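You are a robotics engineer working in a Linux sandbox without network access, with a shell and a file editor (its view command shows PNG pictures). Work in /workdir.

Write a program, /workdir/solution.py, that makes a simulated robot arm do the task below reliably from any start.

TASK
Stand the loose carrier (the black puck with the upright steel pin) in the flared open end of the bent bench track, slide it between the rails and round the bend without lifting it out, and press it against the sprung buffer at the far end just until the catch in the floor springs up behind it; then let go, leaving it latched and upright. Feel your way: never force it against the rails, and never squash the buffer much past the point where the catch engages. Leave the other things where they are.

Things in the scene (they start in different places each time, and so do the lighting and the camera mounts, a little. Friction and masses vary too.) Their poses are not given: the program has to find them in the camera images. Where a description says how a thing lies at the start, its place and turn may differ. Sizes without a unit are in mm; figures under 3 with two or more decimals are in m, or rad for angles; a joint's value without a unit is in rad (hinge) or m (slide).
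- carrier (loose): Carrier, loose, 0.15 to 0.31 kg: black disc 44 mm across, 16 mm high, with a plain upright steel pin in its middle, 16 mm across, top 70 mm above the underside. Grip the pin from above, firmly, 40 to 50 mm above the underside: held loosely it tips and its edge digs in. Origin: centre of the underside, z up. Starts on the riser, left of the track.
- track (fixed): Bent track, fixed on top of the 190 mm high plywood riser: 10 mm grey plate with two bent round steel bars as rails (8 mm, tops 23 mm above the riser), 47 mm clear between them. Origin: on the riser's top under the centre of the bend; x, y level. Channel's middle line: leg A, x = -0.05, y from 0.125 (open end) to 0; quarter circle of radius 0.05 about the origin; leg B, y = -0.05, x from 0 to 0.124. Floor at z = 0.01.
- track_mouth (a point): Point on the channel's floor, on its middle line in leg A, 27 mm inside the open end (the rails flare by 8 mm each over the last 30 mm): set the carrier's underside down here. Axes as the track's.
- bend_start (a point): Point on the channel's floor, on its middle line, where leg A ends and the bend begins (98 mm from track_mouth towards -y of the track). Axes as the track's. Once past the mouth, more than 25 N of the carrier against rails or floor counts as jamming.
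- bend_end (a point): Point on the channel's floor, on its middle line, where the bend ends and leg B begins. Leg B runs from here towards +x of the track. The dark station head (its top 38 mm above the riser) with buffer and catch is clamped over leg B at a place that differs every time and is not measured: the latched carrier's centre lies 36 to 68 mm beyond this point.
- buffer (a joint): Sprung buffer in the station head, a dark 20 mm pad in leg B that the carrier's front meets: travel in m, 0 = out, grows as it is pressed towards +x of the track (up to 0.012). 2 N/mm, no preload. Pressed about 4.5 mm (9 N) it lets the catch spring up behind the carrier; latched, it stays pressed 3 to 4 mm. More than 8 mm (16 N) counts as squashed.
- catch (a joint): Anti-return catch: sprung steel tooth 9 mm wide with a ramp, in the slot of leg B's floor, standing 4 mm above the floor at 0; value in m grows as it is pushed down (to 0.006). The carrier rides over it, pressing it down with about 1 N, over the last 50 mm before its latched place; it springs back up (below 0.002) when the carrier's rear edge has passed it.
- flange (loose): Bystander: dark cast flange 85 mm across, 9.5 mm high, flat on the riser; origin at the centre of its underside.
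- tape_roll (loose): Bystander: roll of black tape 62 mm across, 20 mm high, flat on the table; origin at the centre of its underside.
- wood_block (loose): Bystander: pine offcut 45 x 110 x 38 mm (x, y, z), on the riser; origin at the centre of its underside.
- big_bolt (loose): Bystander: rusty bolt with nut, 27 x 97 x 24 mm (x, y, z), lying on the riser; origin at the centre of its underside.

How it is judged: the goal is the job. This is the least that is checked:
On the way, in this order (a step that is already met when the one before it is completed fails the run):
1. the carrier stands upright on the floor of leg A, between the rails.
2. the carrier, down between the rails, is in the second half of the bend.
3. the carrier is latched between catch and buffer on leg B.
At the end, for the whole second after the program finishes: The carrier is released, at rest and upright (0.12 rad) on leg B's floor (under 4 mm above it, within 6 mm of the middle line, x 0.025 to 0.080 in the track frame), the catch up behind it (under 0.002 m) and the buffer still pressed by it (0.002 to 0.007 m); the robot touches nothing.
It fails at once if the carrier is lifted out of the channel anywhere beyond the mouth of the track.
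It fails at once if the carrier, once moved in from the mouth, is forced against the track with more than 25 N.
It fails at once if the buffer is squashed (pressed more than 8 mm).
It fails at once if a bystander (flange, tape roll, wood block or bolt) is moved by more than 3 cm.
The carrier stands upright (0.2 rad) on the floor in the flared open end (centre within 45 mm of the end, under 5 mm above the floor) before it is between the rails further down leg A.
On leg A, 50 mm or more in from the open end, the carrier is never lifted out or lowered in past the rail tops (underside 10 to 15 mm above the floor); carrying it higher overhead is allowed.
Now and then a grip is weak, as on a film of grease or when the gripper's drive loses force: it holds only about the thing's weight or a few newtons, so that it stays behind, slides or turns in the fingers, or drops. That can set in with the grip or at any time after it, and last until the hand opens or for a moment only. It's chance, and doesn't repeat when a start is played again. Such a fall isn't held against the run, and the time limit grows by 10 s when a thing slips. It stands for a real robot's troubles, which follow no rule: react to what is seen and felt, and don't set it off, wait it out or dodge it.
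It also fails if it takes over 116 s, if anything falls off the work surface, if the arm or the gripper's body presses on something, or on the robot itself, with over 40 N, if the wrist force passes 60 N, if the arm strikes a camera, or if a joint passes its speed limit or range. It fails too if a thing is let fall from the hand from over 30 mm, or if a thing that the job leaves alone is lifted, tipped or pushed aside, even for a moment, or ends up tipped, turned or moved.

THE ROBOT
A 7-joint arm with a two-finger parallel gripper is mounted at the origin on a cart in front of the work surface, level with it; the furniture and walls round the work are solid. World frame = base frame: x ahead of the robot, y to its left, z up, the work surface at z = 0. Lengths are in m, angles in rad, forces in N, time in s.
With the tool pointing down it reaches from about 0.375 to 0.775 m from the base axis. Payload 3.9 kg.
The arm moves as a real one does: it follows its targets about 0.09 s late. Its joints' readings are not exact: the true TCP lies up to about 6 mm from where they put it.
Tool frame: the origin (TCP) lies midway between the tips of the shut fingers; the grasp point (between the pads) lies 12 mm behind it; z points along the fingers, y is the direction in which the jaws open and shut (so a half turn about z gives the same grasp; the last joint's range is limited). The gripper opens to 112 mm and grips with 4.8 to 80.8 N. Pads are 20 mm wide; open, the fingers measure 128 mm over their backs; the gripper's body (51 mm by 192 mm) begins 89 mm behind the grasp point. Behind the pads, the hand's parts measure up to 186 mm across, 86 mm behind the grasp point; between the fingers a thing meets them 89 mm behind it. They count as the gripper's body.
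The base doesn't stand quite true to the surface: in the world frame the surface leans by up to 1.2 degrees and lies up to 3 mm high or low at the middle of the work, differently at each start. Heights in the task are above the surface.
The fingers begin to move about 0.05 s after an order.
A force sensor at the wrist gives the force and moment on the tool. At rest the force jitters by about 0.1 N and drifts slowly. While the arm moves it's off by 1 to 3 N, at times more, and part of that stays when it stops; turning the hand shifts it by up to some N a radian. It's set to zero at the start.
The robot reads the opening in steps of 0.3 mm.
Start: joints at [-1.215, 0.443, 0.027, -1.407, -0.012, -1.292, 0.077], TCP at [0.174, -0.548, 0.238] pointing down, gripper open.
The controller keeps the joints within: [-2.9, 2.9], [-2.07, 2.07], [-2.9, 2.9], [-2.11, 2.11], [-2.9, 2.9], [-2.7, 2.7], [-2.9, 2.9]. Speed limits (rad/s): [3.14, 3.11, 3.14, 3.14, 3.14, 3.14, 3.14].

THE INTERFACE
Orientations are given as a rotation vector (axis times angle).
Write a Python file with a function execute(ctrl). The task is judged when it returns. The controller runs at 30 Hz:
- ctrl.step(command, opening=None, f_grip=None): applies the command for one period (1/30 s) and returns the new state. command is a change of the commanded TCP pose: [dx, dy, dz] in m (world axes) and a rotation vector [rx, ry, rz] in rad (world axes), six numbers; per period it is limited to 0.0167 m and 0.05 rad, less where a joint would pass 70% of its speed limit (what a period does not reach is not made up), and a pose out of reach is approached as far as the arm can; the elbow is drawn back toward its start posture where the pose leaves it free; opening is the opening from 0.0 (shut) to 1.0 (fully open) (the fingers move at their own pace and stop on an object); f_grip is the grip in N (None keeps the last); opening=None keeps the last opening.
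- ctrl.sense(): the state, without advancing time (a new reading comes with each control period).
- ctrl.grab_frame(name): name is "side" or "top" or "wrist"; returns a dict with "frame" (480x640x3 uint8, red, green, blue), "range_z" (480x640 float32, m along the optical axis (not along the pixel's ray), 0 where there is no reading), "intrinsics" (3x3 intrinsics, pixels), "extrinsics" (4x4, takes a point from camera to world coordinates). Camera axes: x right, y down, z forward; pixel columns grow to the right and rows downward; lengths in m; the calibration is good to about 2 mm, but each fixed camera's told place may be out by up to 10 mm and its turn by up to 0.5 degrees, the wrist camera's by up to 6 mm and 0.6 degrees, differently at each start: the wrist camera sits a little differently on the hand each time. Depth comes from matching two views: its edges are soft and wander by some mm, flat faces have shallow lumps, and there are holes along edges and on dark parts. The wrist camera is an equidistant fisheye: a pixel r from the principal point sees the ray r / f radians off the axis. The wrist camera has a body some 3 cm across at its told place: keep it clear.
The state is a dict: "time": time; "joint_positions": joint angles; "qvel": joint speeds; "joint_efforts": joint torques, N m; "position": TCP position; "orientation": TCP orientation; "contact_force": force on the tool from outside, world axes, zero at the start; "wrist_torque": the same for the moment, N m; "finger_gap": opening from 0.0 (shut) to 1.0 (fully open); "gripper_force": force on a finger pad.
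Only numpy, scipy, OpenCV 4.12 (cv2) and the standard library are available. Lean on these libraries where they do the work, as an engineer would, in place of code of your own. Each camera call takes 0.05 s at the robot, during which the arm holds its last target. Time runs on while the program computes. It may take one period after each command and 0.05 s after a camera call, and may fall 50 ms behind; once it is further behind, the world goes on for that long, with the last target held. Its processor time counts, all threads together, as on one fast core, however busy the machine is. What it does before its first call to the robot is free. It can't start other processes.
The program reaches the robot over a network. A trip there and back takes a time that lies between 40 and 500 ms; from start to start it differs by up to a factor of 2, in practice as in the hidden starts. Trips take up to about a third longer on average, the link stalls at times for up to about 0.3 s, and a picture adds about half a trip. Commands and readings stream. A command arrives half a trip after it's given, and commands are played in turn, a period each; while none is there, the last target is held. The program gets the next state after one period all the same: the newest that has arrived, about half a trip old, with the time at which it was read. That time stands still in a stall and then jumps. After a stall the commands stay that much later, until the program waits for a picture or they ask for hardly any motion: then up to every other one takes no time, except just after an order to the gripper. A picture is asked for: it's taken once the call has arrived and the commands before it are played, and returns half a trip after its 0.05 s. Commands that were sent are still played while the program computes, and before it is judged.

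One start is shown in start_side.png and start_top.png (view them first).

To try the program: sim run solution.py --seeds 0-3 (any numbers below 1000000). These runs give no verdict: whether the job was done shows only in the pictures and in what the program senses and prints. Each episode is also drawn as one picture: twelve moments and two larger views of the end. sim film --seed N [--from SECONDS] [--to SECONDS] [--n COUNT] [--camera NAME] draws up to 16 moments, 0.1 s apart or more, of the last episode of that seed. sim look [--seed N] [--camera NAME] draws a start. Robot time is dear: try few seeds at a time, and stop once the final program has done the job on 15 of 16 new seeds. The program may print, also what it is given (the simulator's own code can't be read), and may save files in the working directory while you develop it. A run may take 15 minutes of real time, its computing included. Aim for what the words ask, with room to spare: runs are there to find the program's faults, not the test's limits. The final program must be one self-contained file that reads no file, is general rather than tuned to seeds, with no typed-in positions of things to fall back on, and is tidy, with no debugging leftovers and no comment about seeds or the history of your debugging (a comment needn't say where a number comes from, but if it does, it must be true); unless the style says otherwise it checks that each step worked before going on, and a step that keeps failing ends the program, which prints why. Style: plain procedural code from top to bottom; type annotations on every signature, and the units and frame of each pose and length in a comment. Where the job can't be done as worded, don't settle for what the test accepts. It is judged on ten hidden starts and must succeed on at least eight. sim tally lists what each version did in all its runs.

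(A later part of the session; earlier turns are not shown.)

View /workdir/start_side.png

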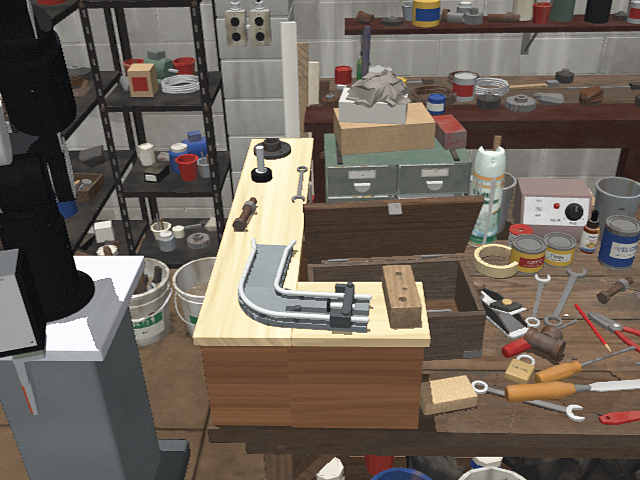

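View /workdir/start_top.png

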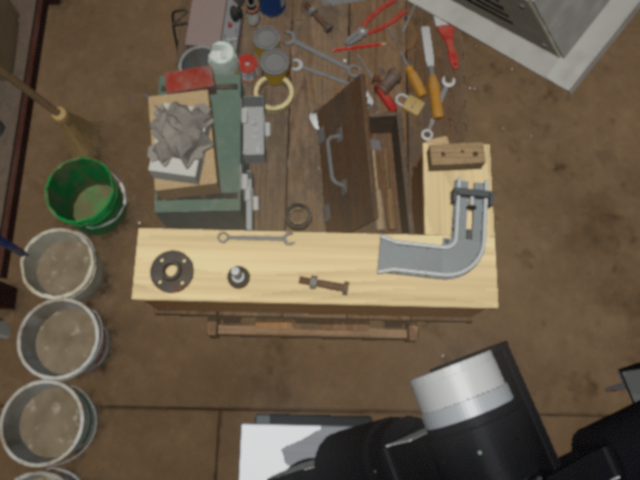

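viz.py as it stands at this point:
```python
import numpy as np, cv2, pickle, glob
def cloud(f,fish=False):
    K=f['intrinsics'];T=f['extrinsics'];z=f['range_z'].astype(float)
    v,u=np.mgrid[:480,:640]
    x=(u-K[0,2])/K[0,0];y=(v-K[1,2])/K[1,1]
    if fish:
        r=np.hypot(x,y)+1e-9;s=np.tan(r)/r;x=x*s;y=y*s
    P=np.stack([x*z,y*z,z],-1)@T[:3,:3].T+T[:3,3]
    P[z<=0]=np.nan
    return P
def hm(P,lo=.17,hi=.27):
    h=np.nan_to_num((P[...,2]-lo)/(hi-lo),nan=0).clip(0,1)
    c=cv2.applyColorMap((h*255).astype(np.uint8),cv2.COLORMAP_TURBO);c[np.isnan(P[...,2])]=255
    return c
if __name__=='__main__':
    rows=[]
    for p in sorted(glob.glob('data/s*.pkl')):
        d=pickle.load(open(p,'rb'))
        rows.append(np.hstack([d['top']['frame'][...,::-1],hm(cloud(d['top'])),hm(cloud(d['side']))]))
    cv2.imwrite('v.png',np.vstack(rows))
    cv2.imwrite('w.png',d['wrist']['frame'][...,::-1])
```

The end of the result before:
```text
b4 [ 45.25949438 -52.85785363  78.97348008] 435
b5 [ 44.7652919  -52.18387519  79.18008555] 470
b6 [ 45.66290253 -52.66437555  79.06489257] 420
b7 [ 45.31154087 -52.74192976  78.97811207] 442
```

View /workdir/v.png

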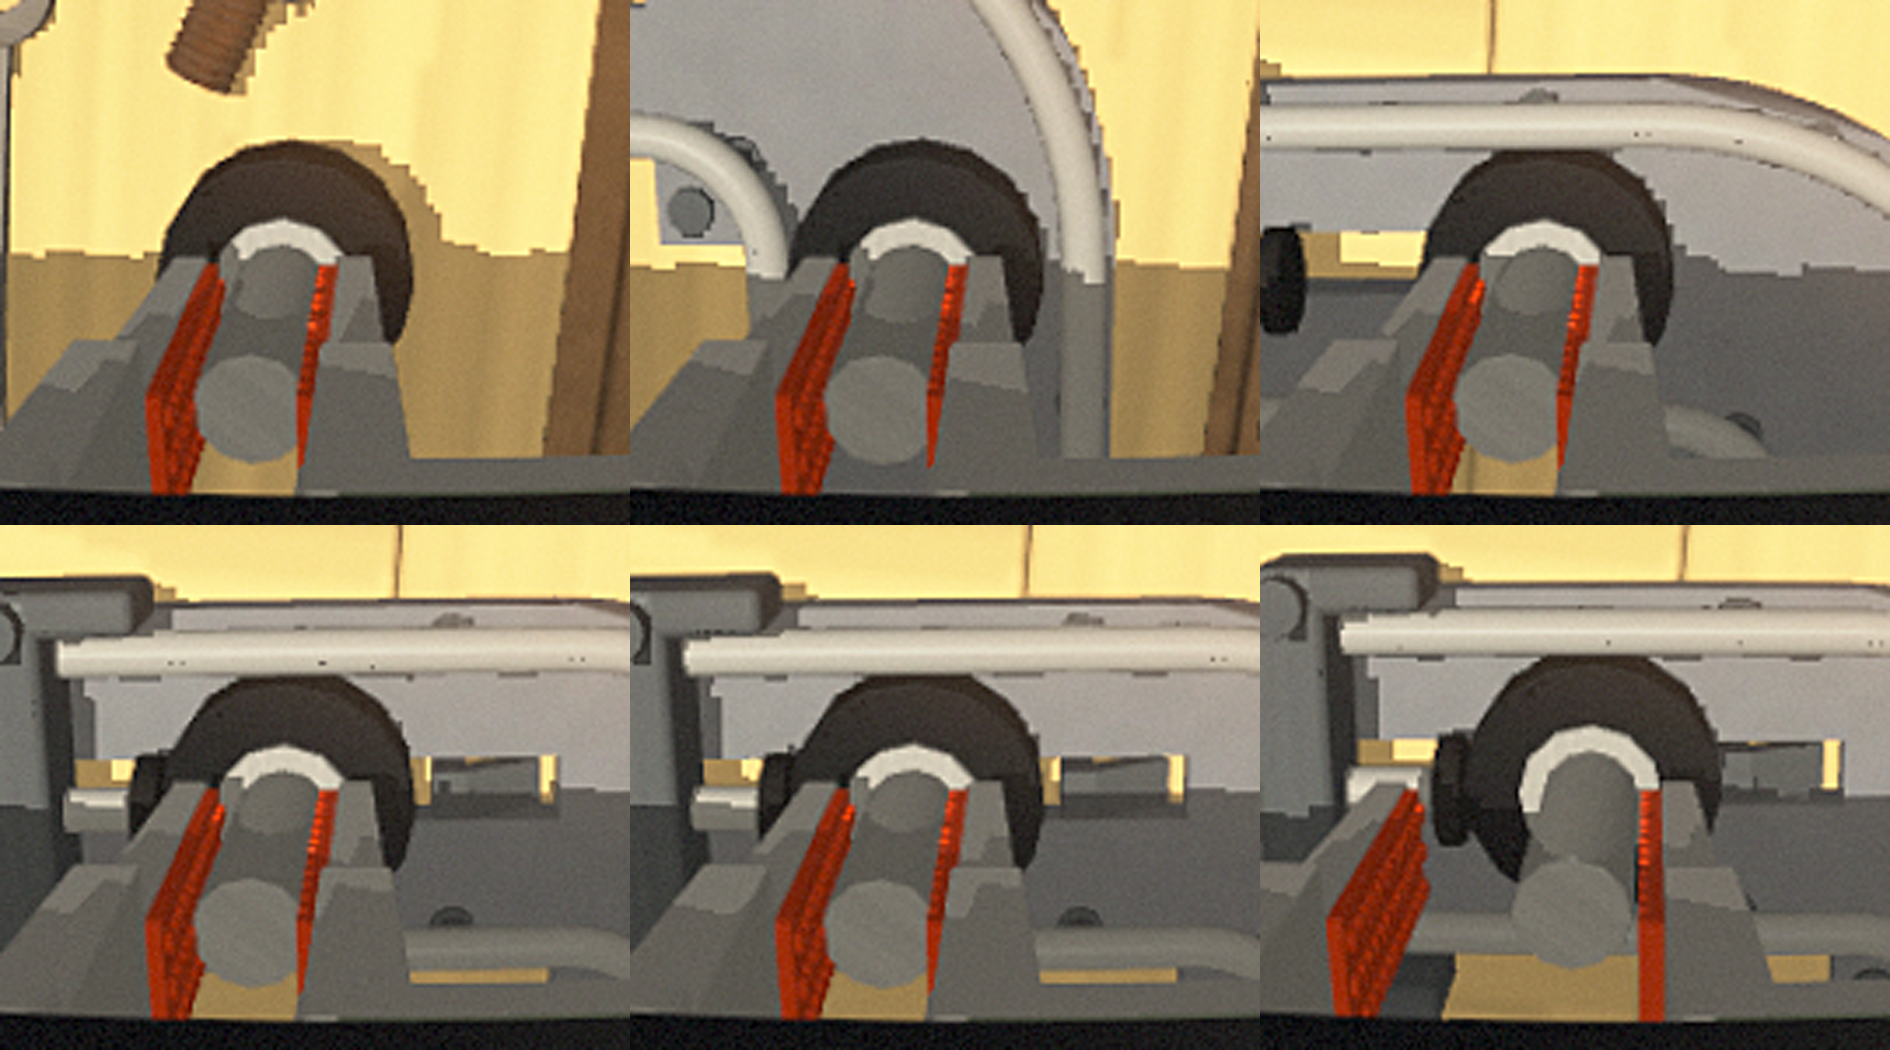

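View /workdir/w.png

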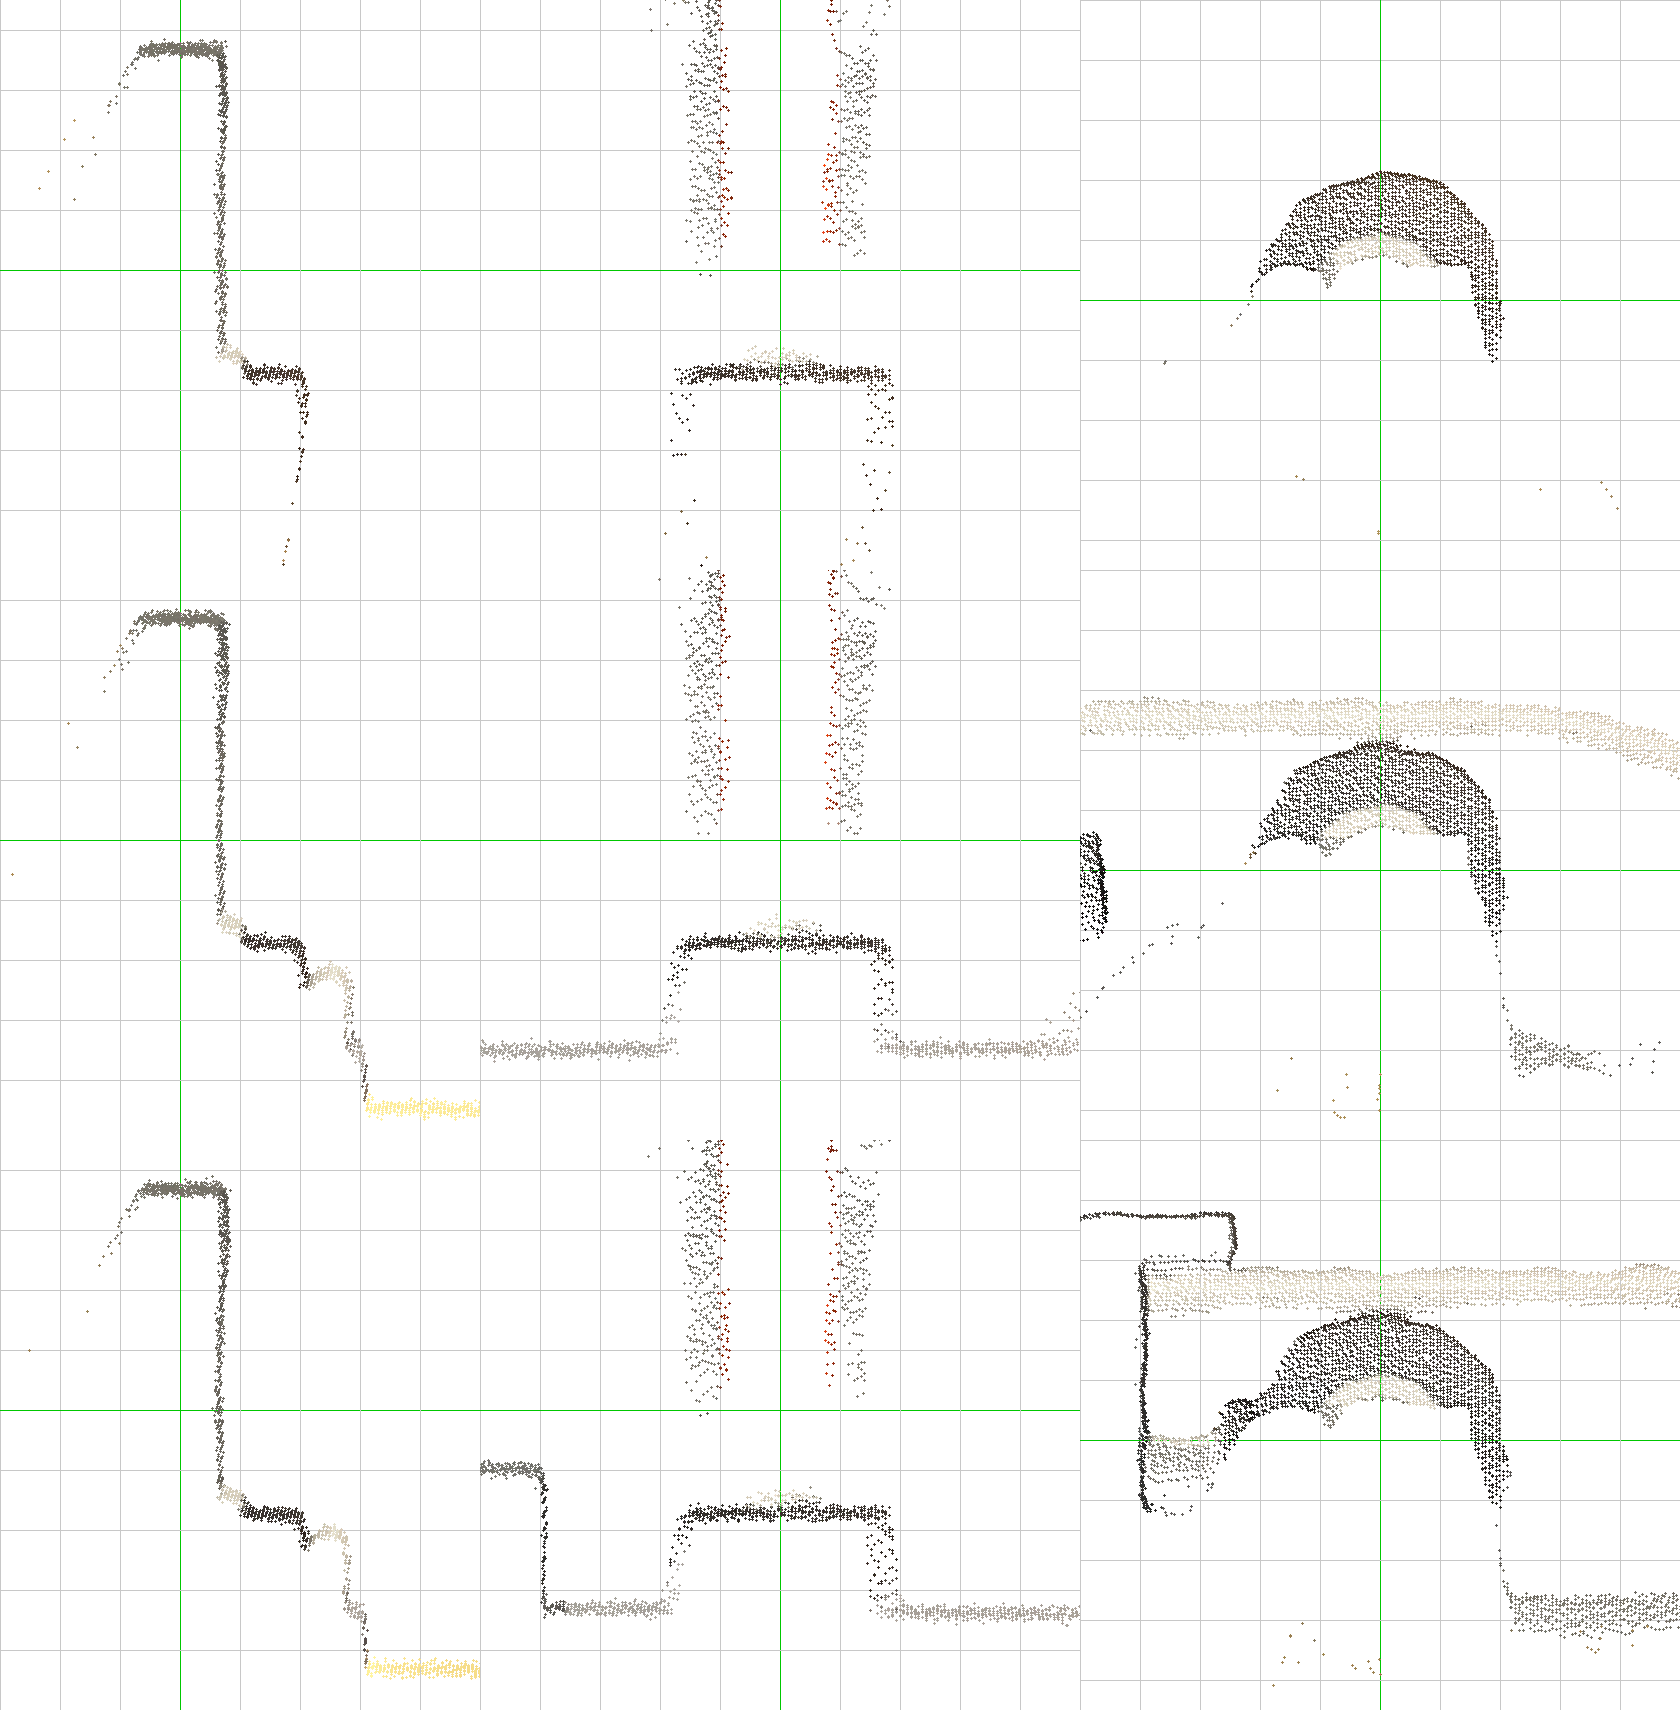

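```bash
cd /workdir; cat > solution.py <<'E'
"""Stand the carrier in the bent track, slide it round the bend and latch it at the buffer.

Units are m, rad, s and N throughout. A pose is a 4x4 matrix that takes points from the frame it
names to the world frame. Frames: world (arm base), tool (TCP), track (riser's top under the centre
of the bend) and carrier (centre of its underside). In the channel, a place is given as
  s: distance along the middle line, 0 at the start of the bend, negative on leg A,
  d: distance from the middle line, positive towards the outer rail,
  h: height above the channel's floor.
"""
from types import SimpleNamespace
from typing import Any

import cv2
import numpy as np
from scipy.optimize import least_squares
from scipy.spatial.transform import Rotation

DT = 1 / 30  # s, control period

# Track (m; heights above the riser's top, places as s).
RISER_Z = 0.19  # above the work surface
FLOOR_Z = 0.010
RAIL_D = 0.0275  # d of a rail's axis
BEND_RADIUS = 0.05
OPEN_END_S = -0.125
MOUTH_S = -0.098
BEND_END_S = BEND_RADIUS * np.pi / 2
FAR_END_S = BEND_END_S + 0.124
LATCHED_TRAVEL = 0.0035  # of the buffer

# Carrier (m, carrier frame).
DISC_RADIUS = 0.022
DISC_TOP = 0.016
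PIN_RADIUS = 0.008
PIN_TOP = 0.070
GRIP_HEIGHT = 0.033  # of the TCP, which puts the grasp point at 0.045

# Hand (m, tool frame).
FULL_OPENING = 0.112
WORK_OPENING = 0.044
PAD_FRONT_X = 0.010  # the pads' edge that faces the wrist camera
PAD_ROOT_Z = -0.055  # the pads' end away from the finger tips
GRIP_FORCE = 75.0  # N

# Motion.
HOVER_Z = 0.10  # m, TCP above the riser while looking
CARRY_Z = 0.04  # m, carrier's underside above the riser while carried
SKIM_H = -0.0002  # m, h aimed at while sliding: a light touch on the floor
RIDE_H = 0.0023  # m, h over the catch, which gives way only to about 1.5 mm above the floor
SLIDE_SPEED = 0.012  # m/s
CENTRING = 0.8  # 1/s, pull towards the wanted d and h
YIELD_SIDE = 0.0002  # m/s per N, giving way to the rails
YIELD_UP = 0.00012  # m/s per N, giving way to the floor
STALL_FORCE = 8.0  # N against the travel, at which the slide comes to a stop
JAM_FORCE = 17.0  # N in any direction
PRESS_FORCES = (10.0, 11.5, 13.0)  # N on the buffer, tried in turn until the catch is up
MAX_TRAVEL = 0.007  # m, of the buffer as the camera and the joints tell it
MAX_GRIPS = 5


class Setback(Exception):
    """A step did not work; the carrier has to be found and gripped afresh."""


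class Failure(Exception):
    """The job cannot go on."""


# ---------------------------------------------------------------- geometry

def make_pose(position: np.ndarray, turn: Rotation) -> np.ndarray:
    """Pose from a position (m) and an orientation, both in the world frame."""
    pose = np.eye(4)
    pose[:3, :3], pose[:3, 3] = turn.as_matrix(), position
    return pose


def to_world(pose: np.ndarray, points: Any) -> np.ndarray:
    """Points (m) from the pose's frame to the world frame."""
    return np.asarray(points) @ pose[:3, :3].T + pose[:3, 3]


def to_local(pose: np.ndarray, points: np.ndarray) -> np.ndarray:
    """Points (m) from the world frame to the pose's frame."""
    return (points - pose[:3, 3]) @ pose[:3, :3]


def nudged(pose: np.ndarray, change: np.ndarray) -> np.ndarray:
    """The pose shifted (m) and turned (rotation vector, rad) in its own frame."""
    return pose @ make_pose(change[:3], Rotation.from_rotvec(change[3:]))


def turn_onto(start: np.ndarray, end: np.ndarray) -> Rotation:
    """The shortest rotation that takes one direction onto another."""
    return Rotation.align_vectors(end, start)[0]


def lean(carrier: np.ndarray, track: np.ndarray) -> float:
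    """Angle (rad) between the carrier's pin and the track's vertical, from their poses."""
    return float(np.arccos(min(1.0, carrier[:3, 2] @ track[:3, 2])))


def channel_coords(points: np.ndarray) -> tuple[np.ndarray, np.ndarray, np.ndarray]:
    """s, d, h (m) of points given in the track frame."""
    x, y = points[..., 0], points[..., 1]
    legs = [(y > 0) & (y > x), x > 0]
    s = np.select(legs, [-y, BEND_END_S + x], BEND_RADIUS * np.arctan2(-y, -x))
    d = np.select(legs, [-x, -y], np.hypot(x, y)) - BEND_RADIUS
    return s, d, points[..., 2] - FLOOR_Z


def channel_axes(track: np.ndarray, s: float) -> np.ndarray:
    """Rows: the world directions in which s, d and h grow at the place s (m)."""
    angle = np.clip(s / BEND_RADIUS, 0, np.pi / 2)
    sin, cos = np.sin(angle), np.cos(angle)
    return np.array([[sin, -cos, 0], [-cos, -sin, 0], [0, 0, 1]]) @ track[:3, :3].T


def hand_turn(track: np.ndarray) -> Rotation:
    """Tool orientation (world): fingers down, jaws along leg B, camera looking along leg A."""
    return Rotation.from_matrix(track[:3, :3]) * Rotation.from_euler("xz", [np.pi, -np.pi / 2])


# ---------------------------------------------------------------- seeing

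def point_image(shot: dict, fisheye: bool) -> np.ndarray:
    """World point (m) of every pixel; NaN where there is no range."""
    k, depth = shot["intrinsics"], shot["range_z"]
    rows, columns = np.indices(depth.shape, dtype=np.float32)
    x, y = (columns - k[0, 2]) / k[0, 0], (rows - k[1, 2]) / k[1, 1]
    stretch = 1.0
    if fisheye:
        angle = np.hypot(x, y) + 1e-9
        stretch = np.tan(angle) / angle
    depth = np.where(depth > 0, depth, np.nan)
    return to_world(shot["extrinsics"], np.dstack([x * stretch * depth, y * stretch * depth, depth]))


def survey(shot: dict) -> SimpleNamespace:
    """Rough layout from the top camera.

    Gives the track's pose, the carrier's place (m, world), and a map of how bad a place each cell
    is to carry the carrier over (cell i, j lies at corner + cell * (i, j): m, world x, y).
    """
    points = point_image(shot, False).reshape(-1, 3)
    near = ((points[:, 0] > 0.25) & (np.hypot(points[:, 0], points[:, 1]) < 0.85)
            & (points[:, 2] > RISER_Z - 0.03) & (points[:, 2] < RISER_Z + 0.2))
    points, colour = points[near], shot["frame"].reshape(-1, 3)[near].astype(float)
    warmth = (colour[:, 0] - colour[:, 2]) / (colour[:, 0] + 1)
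    level = np.abs(points[:, 2] - RISER_Z) < 0.025
    if level.sum() < 2000:
        raise Failure("the top camera does not show the riser")
    wood = level & (colour[:, 0] > 0.7 * np.percentile(colour[level, 0], 80))
    wood &= warmth > 0.6 * np.median(warmth[wood])
    terms = np.c_[points[:, :2], np.ones(len(points))]
    for tolerance in (0.012, 0.008, 0.005, 0.004):
        plane = np.linalg.lstsq(terms[wood], points[wood, 2], rcond=None)[0]
        height = points[:, 2] - terms @ plane
        wood &= np.abs(height) < tolerance

    cell = 0.002
    corner = points[:, :2].min(axis=0) - 0.1
    index = np.round((points[:, :2] - corner) / cell).astype(int)

    def splat(values: np.ndarray) -> np.ndarray:
        grid = np.zeros(index.max(axis=0) + 50, np.float32)
        np.add.at(grid, tuple(index.T), values)
        return cv2.GaussianBlur(grid, (0, 0), 1.0)

    def on_riser(cells: tuple) -> np.ndarray:
        xy = corner + cell * np.array(cells)
        return np.r_[xy, plane @ np.r_[xy, 1]]

    seen = splat(np.ones(len(points))) + 1e-3
    heights = splat(height) / seen
    grey = splat((warmth < 0.6 * np.median(warmth[wood])) & (height > 0.002) & (height < 0.04)) / seen
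    offsets = (np.indices((151, 151)).transpose(1, 2, 0) - 75) * cell

    matches = []
    for yaw in np.radians(np.arange(-40, 41, 2)):
        s, d, _ = channel_coords(offsets @ Rotation.from_euler("z", yaw).as_matrix()[:2])
        plate = (np.abs(d) < 0.032) & (s > OPEN_END_S) & (s < FAR_END_S)
        border = (np.abs(d) < 0.05) & (s > OPEN_END_S - 0.015) & (s < FAR_END_S) & ~plate
        fit = cv2.filter2D(grey, -1, (1.0 * plate - border) / plate.sum())
        matches.append((fit.max(), yaw, np.unravel_index(fit.argmax(), fit.shape)))
    score, yaw, origin = max(matches)
    if score < 0.5:
        raise Failure("the top camera does not show the track")
    tilt = turn_onto(np.array([0, 0, 1.0]), np.r_[-plane[:2], 1])
    track = make_pose(on_riser(origin), tilt * Rotation.from_euler("z", yaw))

    # The pin is the highest slim thing that has bare riser around it.
    radius = np.linalg.norm(offsets[55:96, 55:96], axis=2)
    ring, disc = (radius > 0.026) & (radius < 0.04), radius < DISC_RADIUS + 0.004
    bare = (seen > 0.1) & (np.abs(heights) < 0.006)
    alone = ((cv2.filter2D(1.0 * bare, -1, ring / ring.sum()) > 0.4)
             & (cv2.filter2D(1.0 * (heights > 0.035), -1, ring / ring.sum()) < 0.02) & (seen > 0.3))
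    pin = np.unravel_index((heights * alone).argmax(), heights.shape)
    if not alone[pin] or heights[pin] < 0.04:
        raise Failure("the top camera does not show the carrier")
    hazard = cv2.filter2D(1.0 * ~bare, -1, disc / disc.sum())
    return SimpleNamespace(track=track, carrier=on_riser(pin), hazard=hazard, corner=corner, cell=cell)


def camera_error(shot: dict, tool: np.ndarray) -> np.ndarray:
    """How far (m, tool frame) the wrist camera misplaces the hand's own red pads."""
    points = to_local(tool, point_image(shot, True))
    red = shot["frame"][..., 0] > 2.0 * shot["frame"][..., 1]
    pads = points[red & (np.abs(points - [0, 0, -0.04]) < [0.025, 0.07, 0.03]).all(axis=2)]
    middle = pads[(pads[:, 2] > -0.045) & (pads[:, 2] < -0.015)]
    sides = [middle[middle[:, 1] > 0, 1], middle[middle[:, 1] < 0, 1]]
    if min(len(side) for side in sides) < 30:
        raise Failure("the wrist camera does not show the finger pads")
    return np.array([np.percentile(middle[:, 0], 95) - PAD_FRONT_X,
                     np.mean([np.median(side) for side in sides]),
                     np.percentile(pads[:, 2], 5) - PAD_ROOT_Z])


def scene_points(shot: dict, tool: np.ndarray, error: np.ndarray, gap: float) -> np.ndarray:
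    """The wrist camera's point image (m, world), NaN on the hand and along smeared edges.

    tool is the TCP's pose, error the camera's error (m, tool frame), gap the opening (m).
    """
    points = point_image(shot, True) - tool[:3, :3] @ error
    x, y, z = to_local(tool, points).transpose(2, 0, 1)
    fingers = (z < 0.006) & (np.abs(x) < 0.018) & (np.abs(y) > gap / 2 - 0.001) & (np.abs(y) < gap / 2 + 0.04)
    smeared = cv2.morphologyEx(shot["range_z"], cv2.MORPH_GRADIENT, np.ones((3, 3), np.uint8)) > 0.012
    points[fingers | smeared | (z < PAD_ROOT_Z)] = np.nan
    return points


def fit_track(image: np.ndarray, guess: np.ndarray, focus: np.ndarray, slack: float) -> np.ndarray:
    """The track's pose from its rails and floor in a point image (m, world).

    guess is a pose good to slack (m); the fit is closest round the point focus (m, world).
    """
    points = image[::2, ::2].reshape(-1, 3)
    s, d, h = channel_coords(to_local(guess, points))
    points = points[(np.abs(d) < 0.04 + slack) & (s > OPEN_END_S) & (s < FAR_END_S) & (np.abs(h) < 0.02 + slack)]
    weight = 1 / (1 + (np.linalg.norm(points - focus, axis=1) / 0.08) ** 2)
    track = guess
    for width in (slack, slack / 2, 0.0):
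        s, d, h = channel_coords(to_local(track, points))
        free = (s > MOUTH_S) & (s < BEND_END_S + 0.055)
        floor = free & (np.abs(d) < 0.017) & ((s < BEND_END_S - 0.015) | (np.abs(d) > 0.01))
        if floor.sum() < 100:
            raise Setback("the track's floor is not in view")
        h = h - np.percentile(h[floor], 40)
        floor &= np.abs(h) < 0.004
        rail = free & (np.abs(np.abs(d) - RAIL_D) < 0.005 + width) & (h > 0.0095) & (h < 0.017)
        if rail.sum() < 100:
            raise Setback("the track's rails are not in view")

        def misfit(change: np.ndarray) -> np.ndarray:
            pose = nudged(track, change)
            across = np.abs(channel_coords(to_local(pose, points[rail]))[1]) - RAIL_D
            above = to_local(pose, points[floor])[:, 2] - FLOOR_Z
            return np.r_[across * weight[rail], above * weight[floor], change[:3], 0.3 * change[3:]]

        track = nudged(track, least_squares(misfit, np.zeros(6), loss="soft_l1", f_scale=0.002, max_nfev=8).x)
    if np.median(np.abs(misfit(np.zeros(6))[:rail.sum()] / weight[rail])) > 0.003:
        raise Setback("the rails in view do not fit the track")
    return track


def find_pin(image: np.ndarray, track: np.ndarray, near: np.ndarray) -> np.ndarray | None:
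    """Rough pose of a carrier that stands or leans in the point image, the nearest to near (m, world)."""
    local = to_local(track, image)
    tall = cv2.morphologyEx(np.uint8(local[..., 2] > 0.045), cv2.MORPH_OPEN, np.ones((3, 3), np.uint8))
    count, labels, stats, _ = cv2.connectedComponentsWithStats(tall)
    tops = []
    for label in range(1, count):
        if 100 < stats[label, cv2.CC_STAT_AREA] < 4000:
            blob = local[labels == label]
            if np.ptp(blob[:, :2], axis=0).max() < 0.045 and 0.055 < blob[:, 2].max() < 0.13:
                tops.append(to_world(track, blob[blob[:, 2] > blob[:, 2].max() - 0.006].mean(axis=0)))
    points = image.reshape(-1, 3)
    for top in sorted(tops, key=lambda top: np.linalg.norm(top - near)):
        # Try leaning the pin every way about its top and keep the axis that puts most on the disc.
        around = points[np.linalg.norm(points - top, axis=1) < 0.06] - top
        slopes = (np.indices((15, 15)).reshape(2, -1).T - 7) * 0.1
        axes = np.c_[slopes, np.ones(len(slopes))] @ track[:3, :3].T
        axes /= np.linalg.norm(axes, axis=1, keepdims=True)
        along = around @ axes.T
        across = np.sqrt(np.abs((around ** 2).sum(axis=1, keepdims=True) - along ** 2))
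        on_disc = (np.abs(along + PIN_TOP - DISC_TOP) < 0.003) & (across < DISC_RADIUS)
        axis = axes[on_disc.sum(axis=0).argmax()]
        carrier = fit_carrier(image, make_pose(top - PIN_TOP * axis, turn_onto(np.array([0, 0, 1.0]), axis)))
        if carrier is not None:
            return carrier
    return None


def fit_carrier(image: np.ndarray, guess: np.ndarray) -> np.ndarray | None:
    """The carrier's pose from a point image (m, world); None unless it is within some mm of the guess."""
    points = image.reshape(-1, 3)
    points = points[np.linalg.norm(points - to_world(guess, [0, 0, 0.04]), axis=1) < 0.045]
    carrier = guess
    for width in (0.006, 0.003, 0.002):
        local = to_local(carrier, points)
        r, z = np.hypot(local[:, 0], local[:, 1]), local[:, 2]
        top = (r < PIN_RADIUS + 0.002 + width) & (np.abs(z - PIN_TOP) < width)
        side = (r < PIN_RADIUS + width) & (z > DISC_TOP + 0.009) & (z < PIN_TOP - 0.007)
        disc = (r > 0.012) & (r < DISC_RADIUS - 0.003) & (np.abs(z - DISC_TOP) < width)
        if top.sum() < 80 or disc.sum() < 60:
            return None

        def misfit(change: np.ndarray) -> np.ndarray:
            moved = to_local(nudged(carrier, np.r_[change, 0]), points)
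            return np.r_[moved[top, 2] - PIN_TOP, moved[disc, 2] - DISC_TOP,
                         np.hypot(moved[side, 0], moved[side, 1]) - PIN_RADIUS,
                         np.repeat(moved[top, :2].mean(axis=0), top.sum())]

        change = least_squares(misfit, np.zeros(5), loss="soft_l1", f_scale=0.001, max_nfev=10).x
        carrier = nudged(carrier, np.r_[change, 0])
    return carrier


def find_latch(image: np.ndarray, track: np.ndarray) -> float:
    """s (m) of the latched carrier's centre, from the face of the unpressed buffer in a point image."""
    s, d, h = channel_coords(to_local(track, image))
    pad = s[(np.abs(d) < 0.007) & (h > 0.007) & (h < 0.022) & (s > BEND_END_S + 0.045) & (s < FAR_END_S)]
    if len(pad) < 30:
        raise Setback("the buffer is not in view")
    latch = float(np.median(pad[pad < np.percentile(pad, 3) + 0.003])) - DISC_RADIUS + LATCHED_TRAVEL
    if not 0.031 < latch - BEND_END_S < 0.073:
        raise Setback("the buffer is not where it can be")
    return latch


def catch_height(image: np.ndarray, track: np.ndarray, latch: float) -> float:
    """h (m) of the catch near its tip, just behind the latched place (s, m); NaN if it is not seen."""
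    s, d, h = channel_coords(to_local(track, image))
    behind = np.abs(latch - DISC_RADIUS - 0.006 - s) < 0.003
    tooth = h[behind & (np.abs(d) < 0.003) & (np.abs(h) < 0.007)]
    return float(np.median(tooth)) if len(tooth) >= 10 else np.nan
E
cat > t1.py <<'E'
import pickle,glob,time,numpy as np
import solution as S
from scipy.spatial.transform import Rotation as Ro
np.set_printoptions(suppress=True,precision=2,linewidth=200)
for p in sorted(glob.glob('data/s*.pkl')):
    d=pickle.load(open(p,'rb'));t=time.time();r=S.survey(d['top']);print(r.track[:3,3]*1e3,r.carrier*1e3,time.time()-t,S.camera_error(d['wrist'],S.make_pose(d['s']['position'],Ro.from_rotvec(d['s']['orientation'])))*1e3)
for fn in glob.glob('data/p[12]*'):
    shots=pickle.load(open(fn,'rb'))[1];L=S.survey(shots['top']);tr=L.track;err=None;latch=None
    for k,f in shots.items():
        if k in('top','side'):continue
        s=f['state'];tool=S.make_pose(s['position'],Ro.from_rotvec(s['orientation']));t=time.time()
        first=err is None
        if first:err=S.camera_error(f,tool);print('err',err*1e3)
        im=S.scene_points(f,tool,err,s['finger_gap']*.112);out=[k]
        if k[0] in 'tmab':
            try:
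                tr=S.fit_track(im,tr,tool[:3,3],.02 if first else .004);out+=[tr[:3,3]*1e3,Ro.from_matrix(tr[:3,:3]).as_rotvec()*1e3]
                if k[0] in 'tma':l=S.find_latch(im,tr);latch=l;out+=['latch %.1f'%((l-S.BEND_END_S)*1e3)]
                out+=['catch %.1f'%(S.catch_height(im,tr,latch)*1e3)]
            except S.Setback as e:out+=[e]
        c=S.find_pin(im,tr,tool[:3,3])
        if c is not None:out+=['sdh',np.array(S.channel_coords(S.to_local(tr,c[:3,3])))*1e3,'in tool',S.to_local(tool,c[:3,3])*1e3,'axis',c[:3,2]@tr[:3,:2]]
        print(*out,'%.2f'%(time.time()-t))
E
OMP_NUM_THREADS=1 OPENBLAS_NUM_THREADS=1 python3 t1.py
```

```text
[ 508.35 -244.36  194.51] [446.35 115.64 198.88] 0.371950626373291 [-3.25  1.91 -1.49]
[ 492.11 -241.81  193.16] [450.11  82.19 198.45] 0.38427186012268066 [-4.49  1.47  2.18]
[ 484.05 -227.84  184.47] [438.05 116.16 186.66] 0.3822453022003174 [-2.74 -3.75  0.39]
[ 498.21 -251.41  186.45] [424.21 -41.41 184.69] 0.33881330490112305 [-0.07  0.31 -1.43]
err [-1.93 -3.43 -0.24]
t1 [ 493.96 -239.28  195.73] [-4.8   9.36 90.51] latch 45.1 catch 3.7 0.11
c0 sdh [-348.81  -32.63   -8.86] in tool [50.97 -2.76 92.02] axis [-0.01 -0.01] 0.06
g0 sdh [-349.65  -32.77   -8.8 ] in tool [-2.16 -1.98 32.42] axis [-0.01 -0.04] 0.06
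g1 sdh [-350.23  -32.41   -8.43] in tool [-2.39 -0.11 32.98] axis [-0.   -0.05] 0.06
g2 sdh [-349.49  -31.82   36.68] in tool [-1.96  0.14 33.22] axis [-0.   -0.04] 0.06
m0 [ 493.42 -238.61  195.73] [-0.72  5.54 91.38] latch 45.4 catch 3.4 sdh [-100.13   -1.39    4.69] in tool [-2.64 -0.73 32.74] axis [-0.   -0.05] 0.11
m1 [ 493.33 -238.44  195.75] [-1.02  6.19 89.18] latch 46.1 catch 3.4 sdh [-99.22  -0.63   0.2 ] in tool [-2.06  0.16 33.01] axis [ 0.   -0.04] 0.11
a0 [ 493.22 -239.    195.89] [-1.01  6.4  82.97] latch 46.6 catch 3.7 sdh [-52.49  -0.63   0.19] in tool [-2.76  0.11 33.01] axis [ 0.   -0.04] 0.10
a1 [ 493.46 -239.89  195.79] [-2.15 10.81 87.6 ] latch 45.9 catch 3.7 sdh [-3.51 -1.27  0.14] in tool [-2.36  0.01 33.04] axis [-0.   -0.05] 0.10
b0 [ 494.25 -240.02  195.41] [-4.63  5.32 86.97] catch nan sdh [96.33 -0.59  2.1 ] in tool [-2.62 -0.05 32.95] axis [ 0.   -0.05] 0.09
b1 [ 495.8  -240.66  195.06] [ -7.31   8.72 140.21] catch 3.4 sdh [122.46   1.02   0.7 ] in tool [-2.43  0.45 33.09] axis [ 0.01 -0.06] 0.09
b2 [ 495.99 -240.66  194.93] [-10.67   7.39 144.24] catch 3.4 sdh [122.28   1.05   0.48] in tool [-2.38 -0.05 32.97] axis [ 0.01 -0.06] 0.09
b3 [ 495.6  -240.35  194.86] [-10.67   9.99 161.37] catch 3.5 sdh [118.83   2.25   0.28] in tool [ 1.06  7.25 33.81] axis [-0.02 -0.04] 0.09
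b4 [ 495.7  -240.65  195.11] [ -9.41   8.51 153.09] catch 3.0 sdh [119.1    2.16   0.12] in tool [ 1.43  7.32 93.83] axis [-0.01 -0.03] 0.09
b5 [ 495.36 -239.99  195.26] [ -5.84   7.61 111.54] catch 2.9 sdh [120.92   2.12  -0.05] in tool [42.28  7.97 95.68] axis [-0. -0.] 0.09
b6 [ 496.37 -240.62  195.58] [ -6.9    7.2  111.81] catch nan sdh [117.75   1.59  -0.22] in tool [-10.08   2.68  93.59] axis [ 0.04 -0.01] 0.08
b7 [ 495.03 -240.82  195.18] [ -8.57   8.97 108.02] catch 2.9 sdh [120.99   2.65  -0.22] in tool [35.85 -7.94 94.1 ] axis [0.01 0.01] 0.08
err [-2.39  2.28 -2.14]
t0 [ 511.26 -244.02  195.21] [   4.87  -14.47 -101.64] latch 61.3 catch 3.1 0.07
t1 [ 511.19 -243.2   195.6 ] [  6.81 -14.91 -95.5 ] latch 60.7 catch 3.7 0.06
t2 [ 510.73 -242.21  195.94] [  8.09 -15.74 -96.83] latch 61.0 catch 3.6 0.06
t3 [ 510.11 -241.77  195.57] [   7.69  -15.35 -101.28] latch 61.2 catch 3.2 0.06
c0 sdh [-348.2    53.91   -8.51] in tool [ 40.32   1.19 101.16] axis [ 0.   -0.01] 0.04
c1 sdh [-349.42   53.25   -8.45] in tool [ -0.34   4.49 100.96] axis [-0.01 -0.03] 0.05
c2 sdh [-349.82   53.49   -8.36] in tool [ -0.07   4.43 100.74] axis [ 0.   -0.05] 0.05
c3 sdh [-349.79   53.37   -8.29] in tool [ -0.02   4.38 100.67] axis [-0.01 -0.06] 0.05
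```

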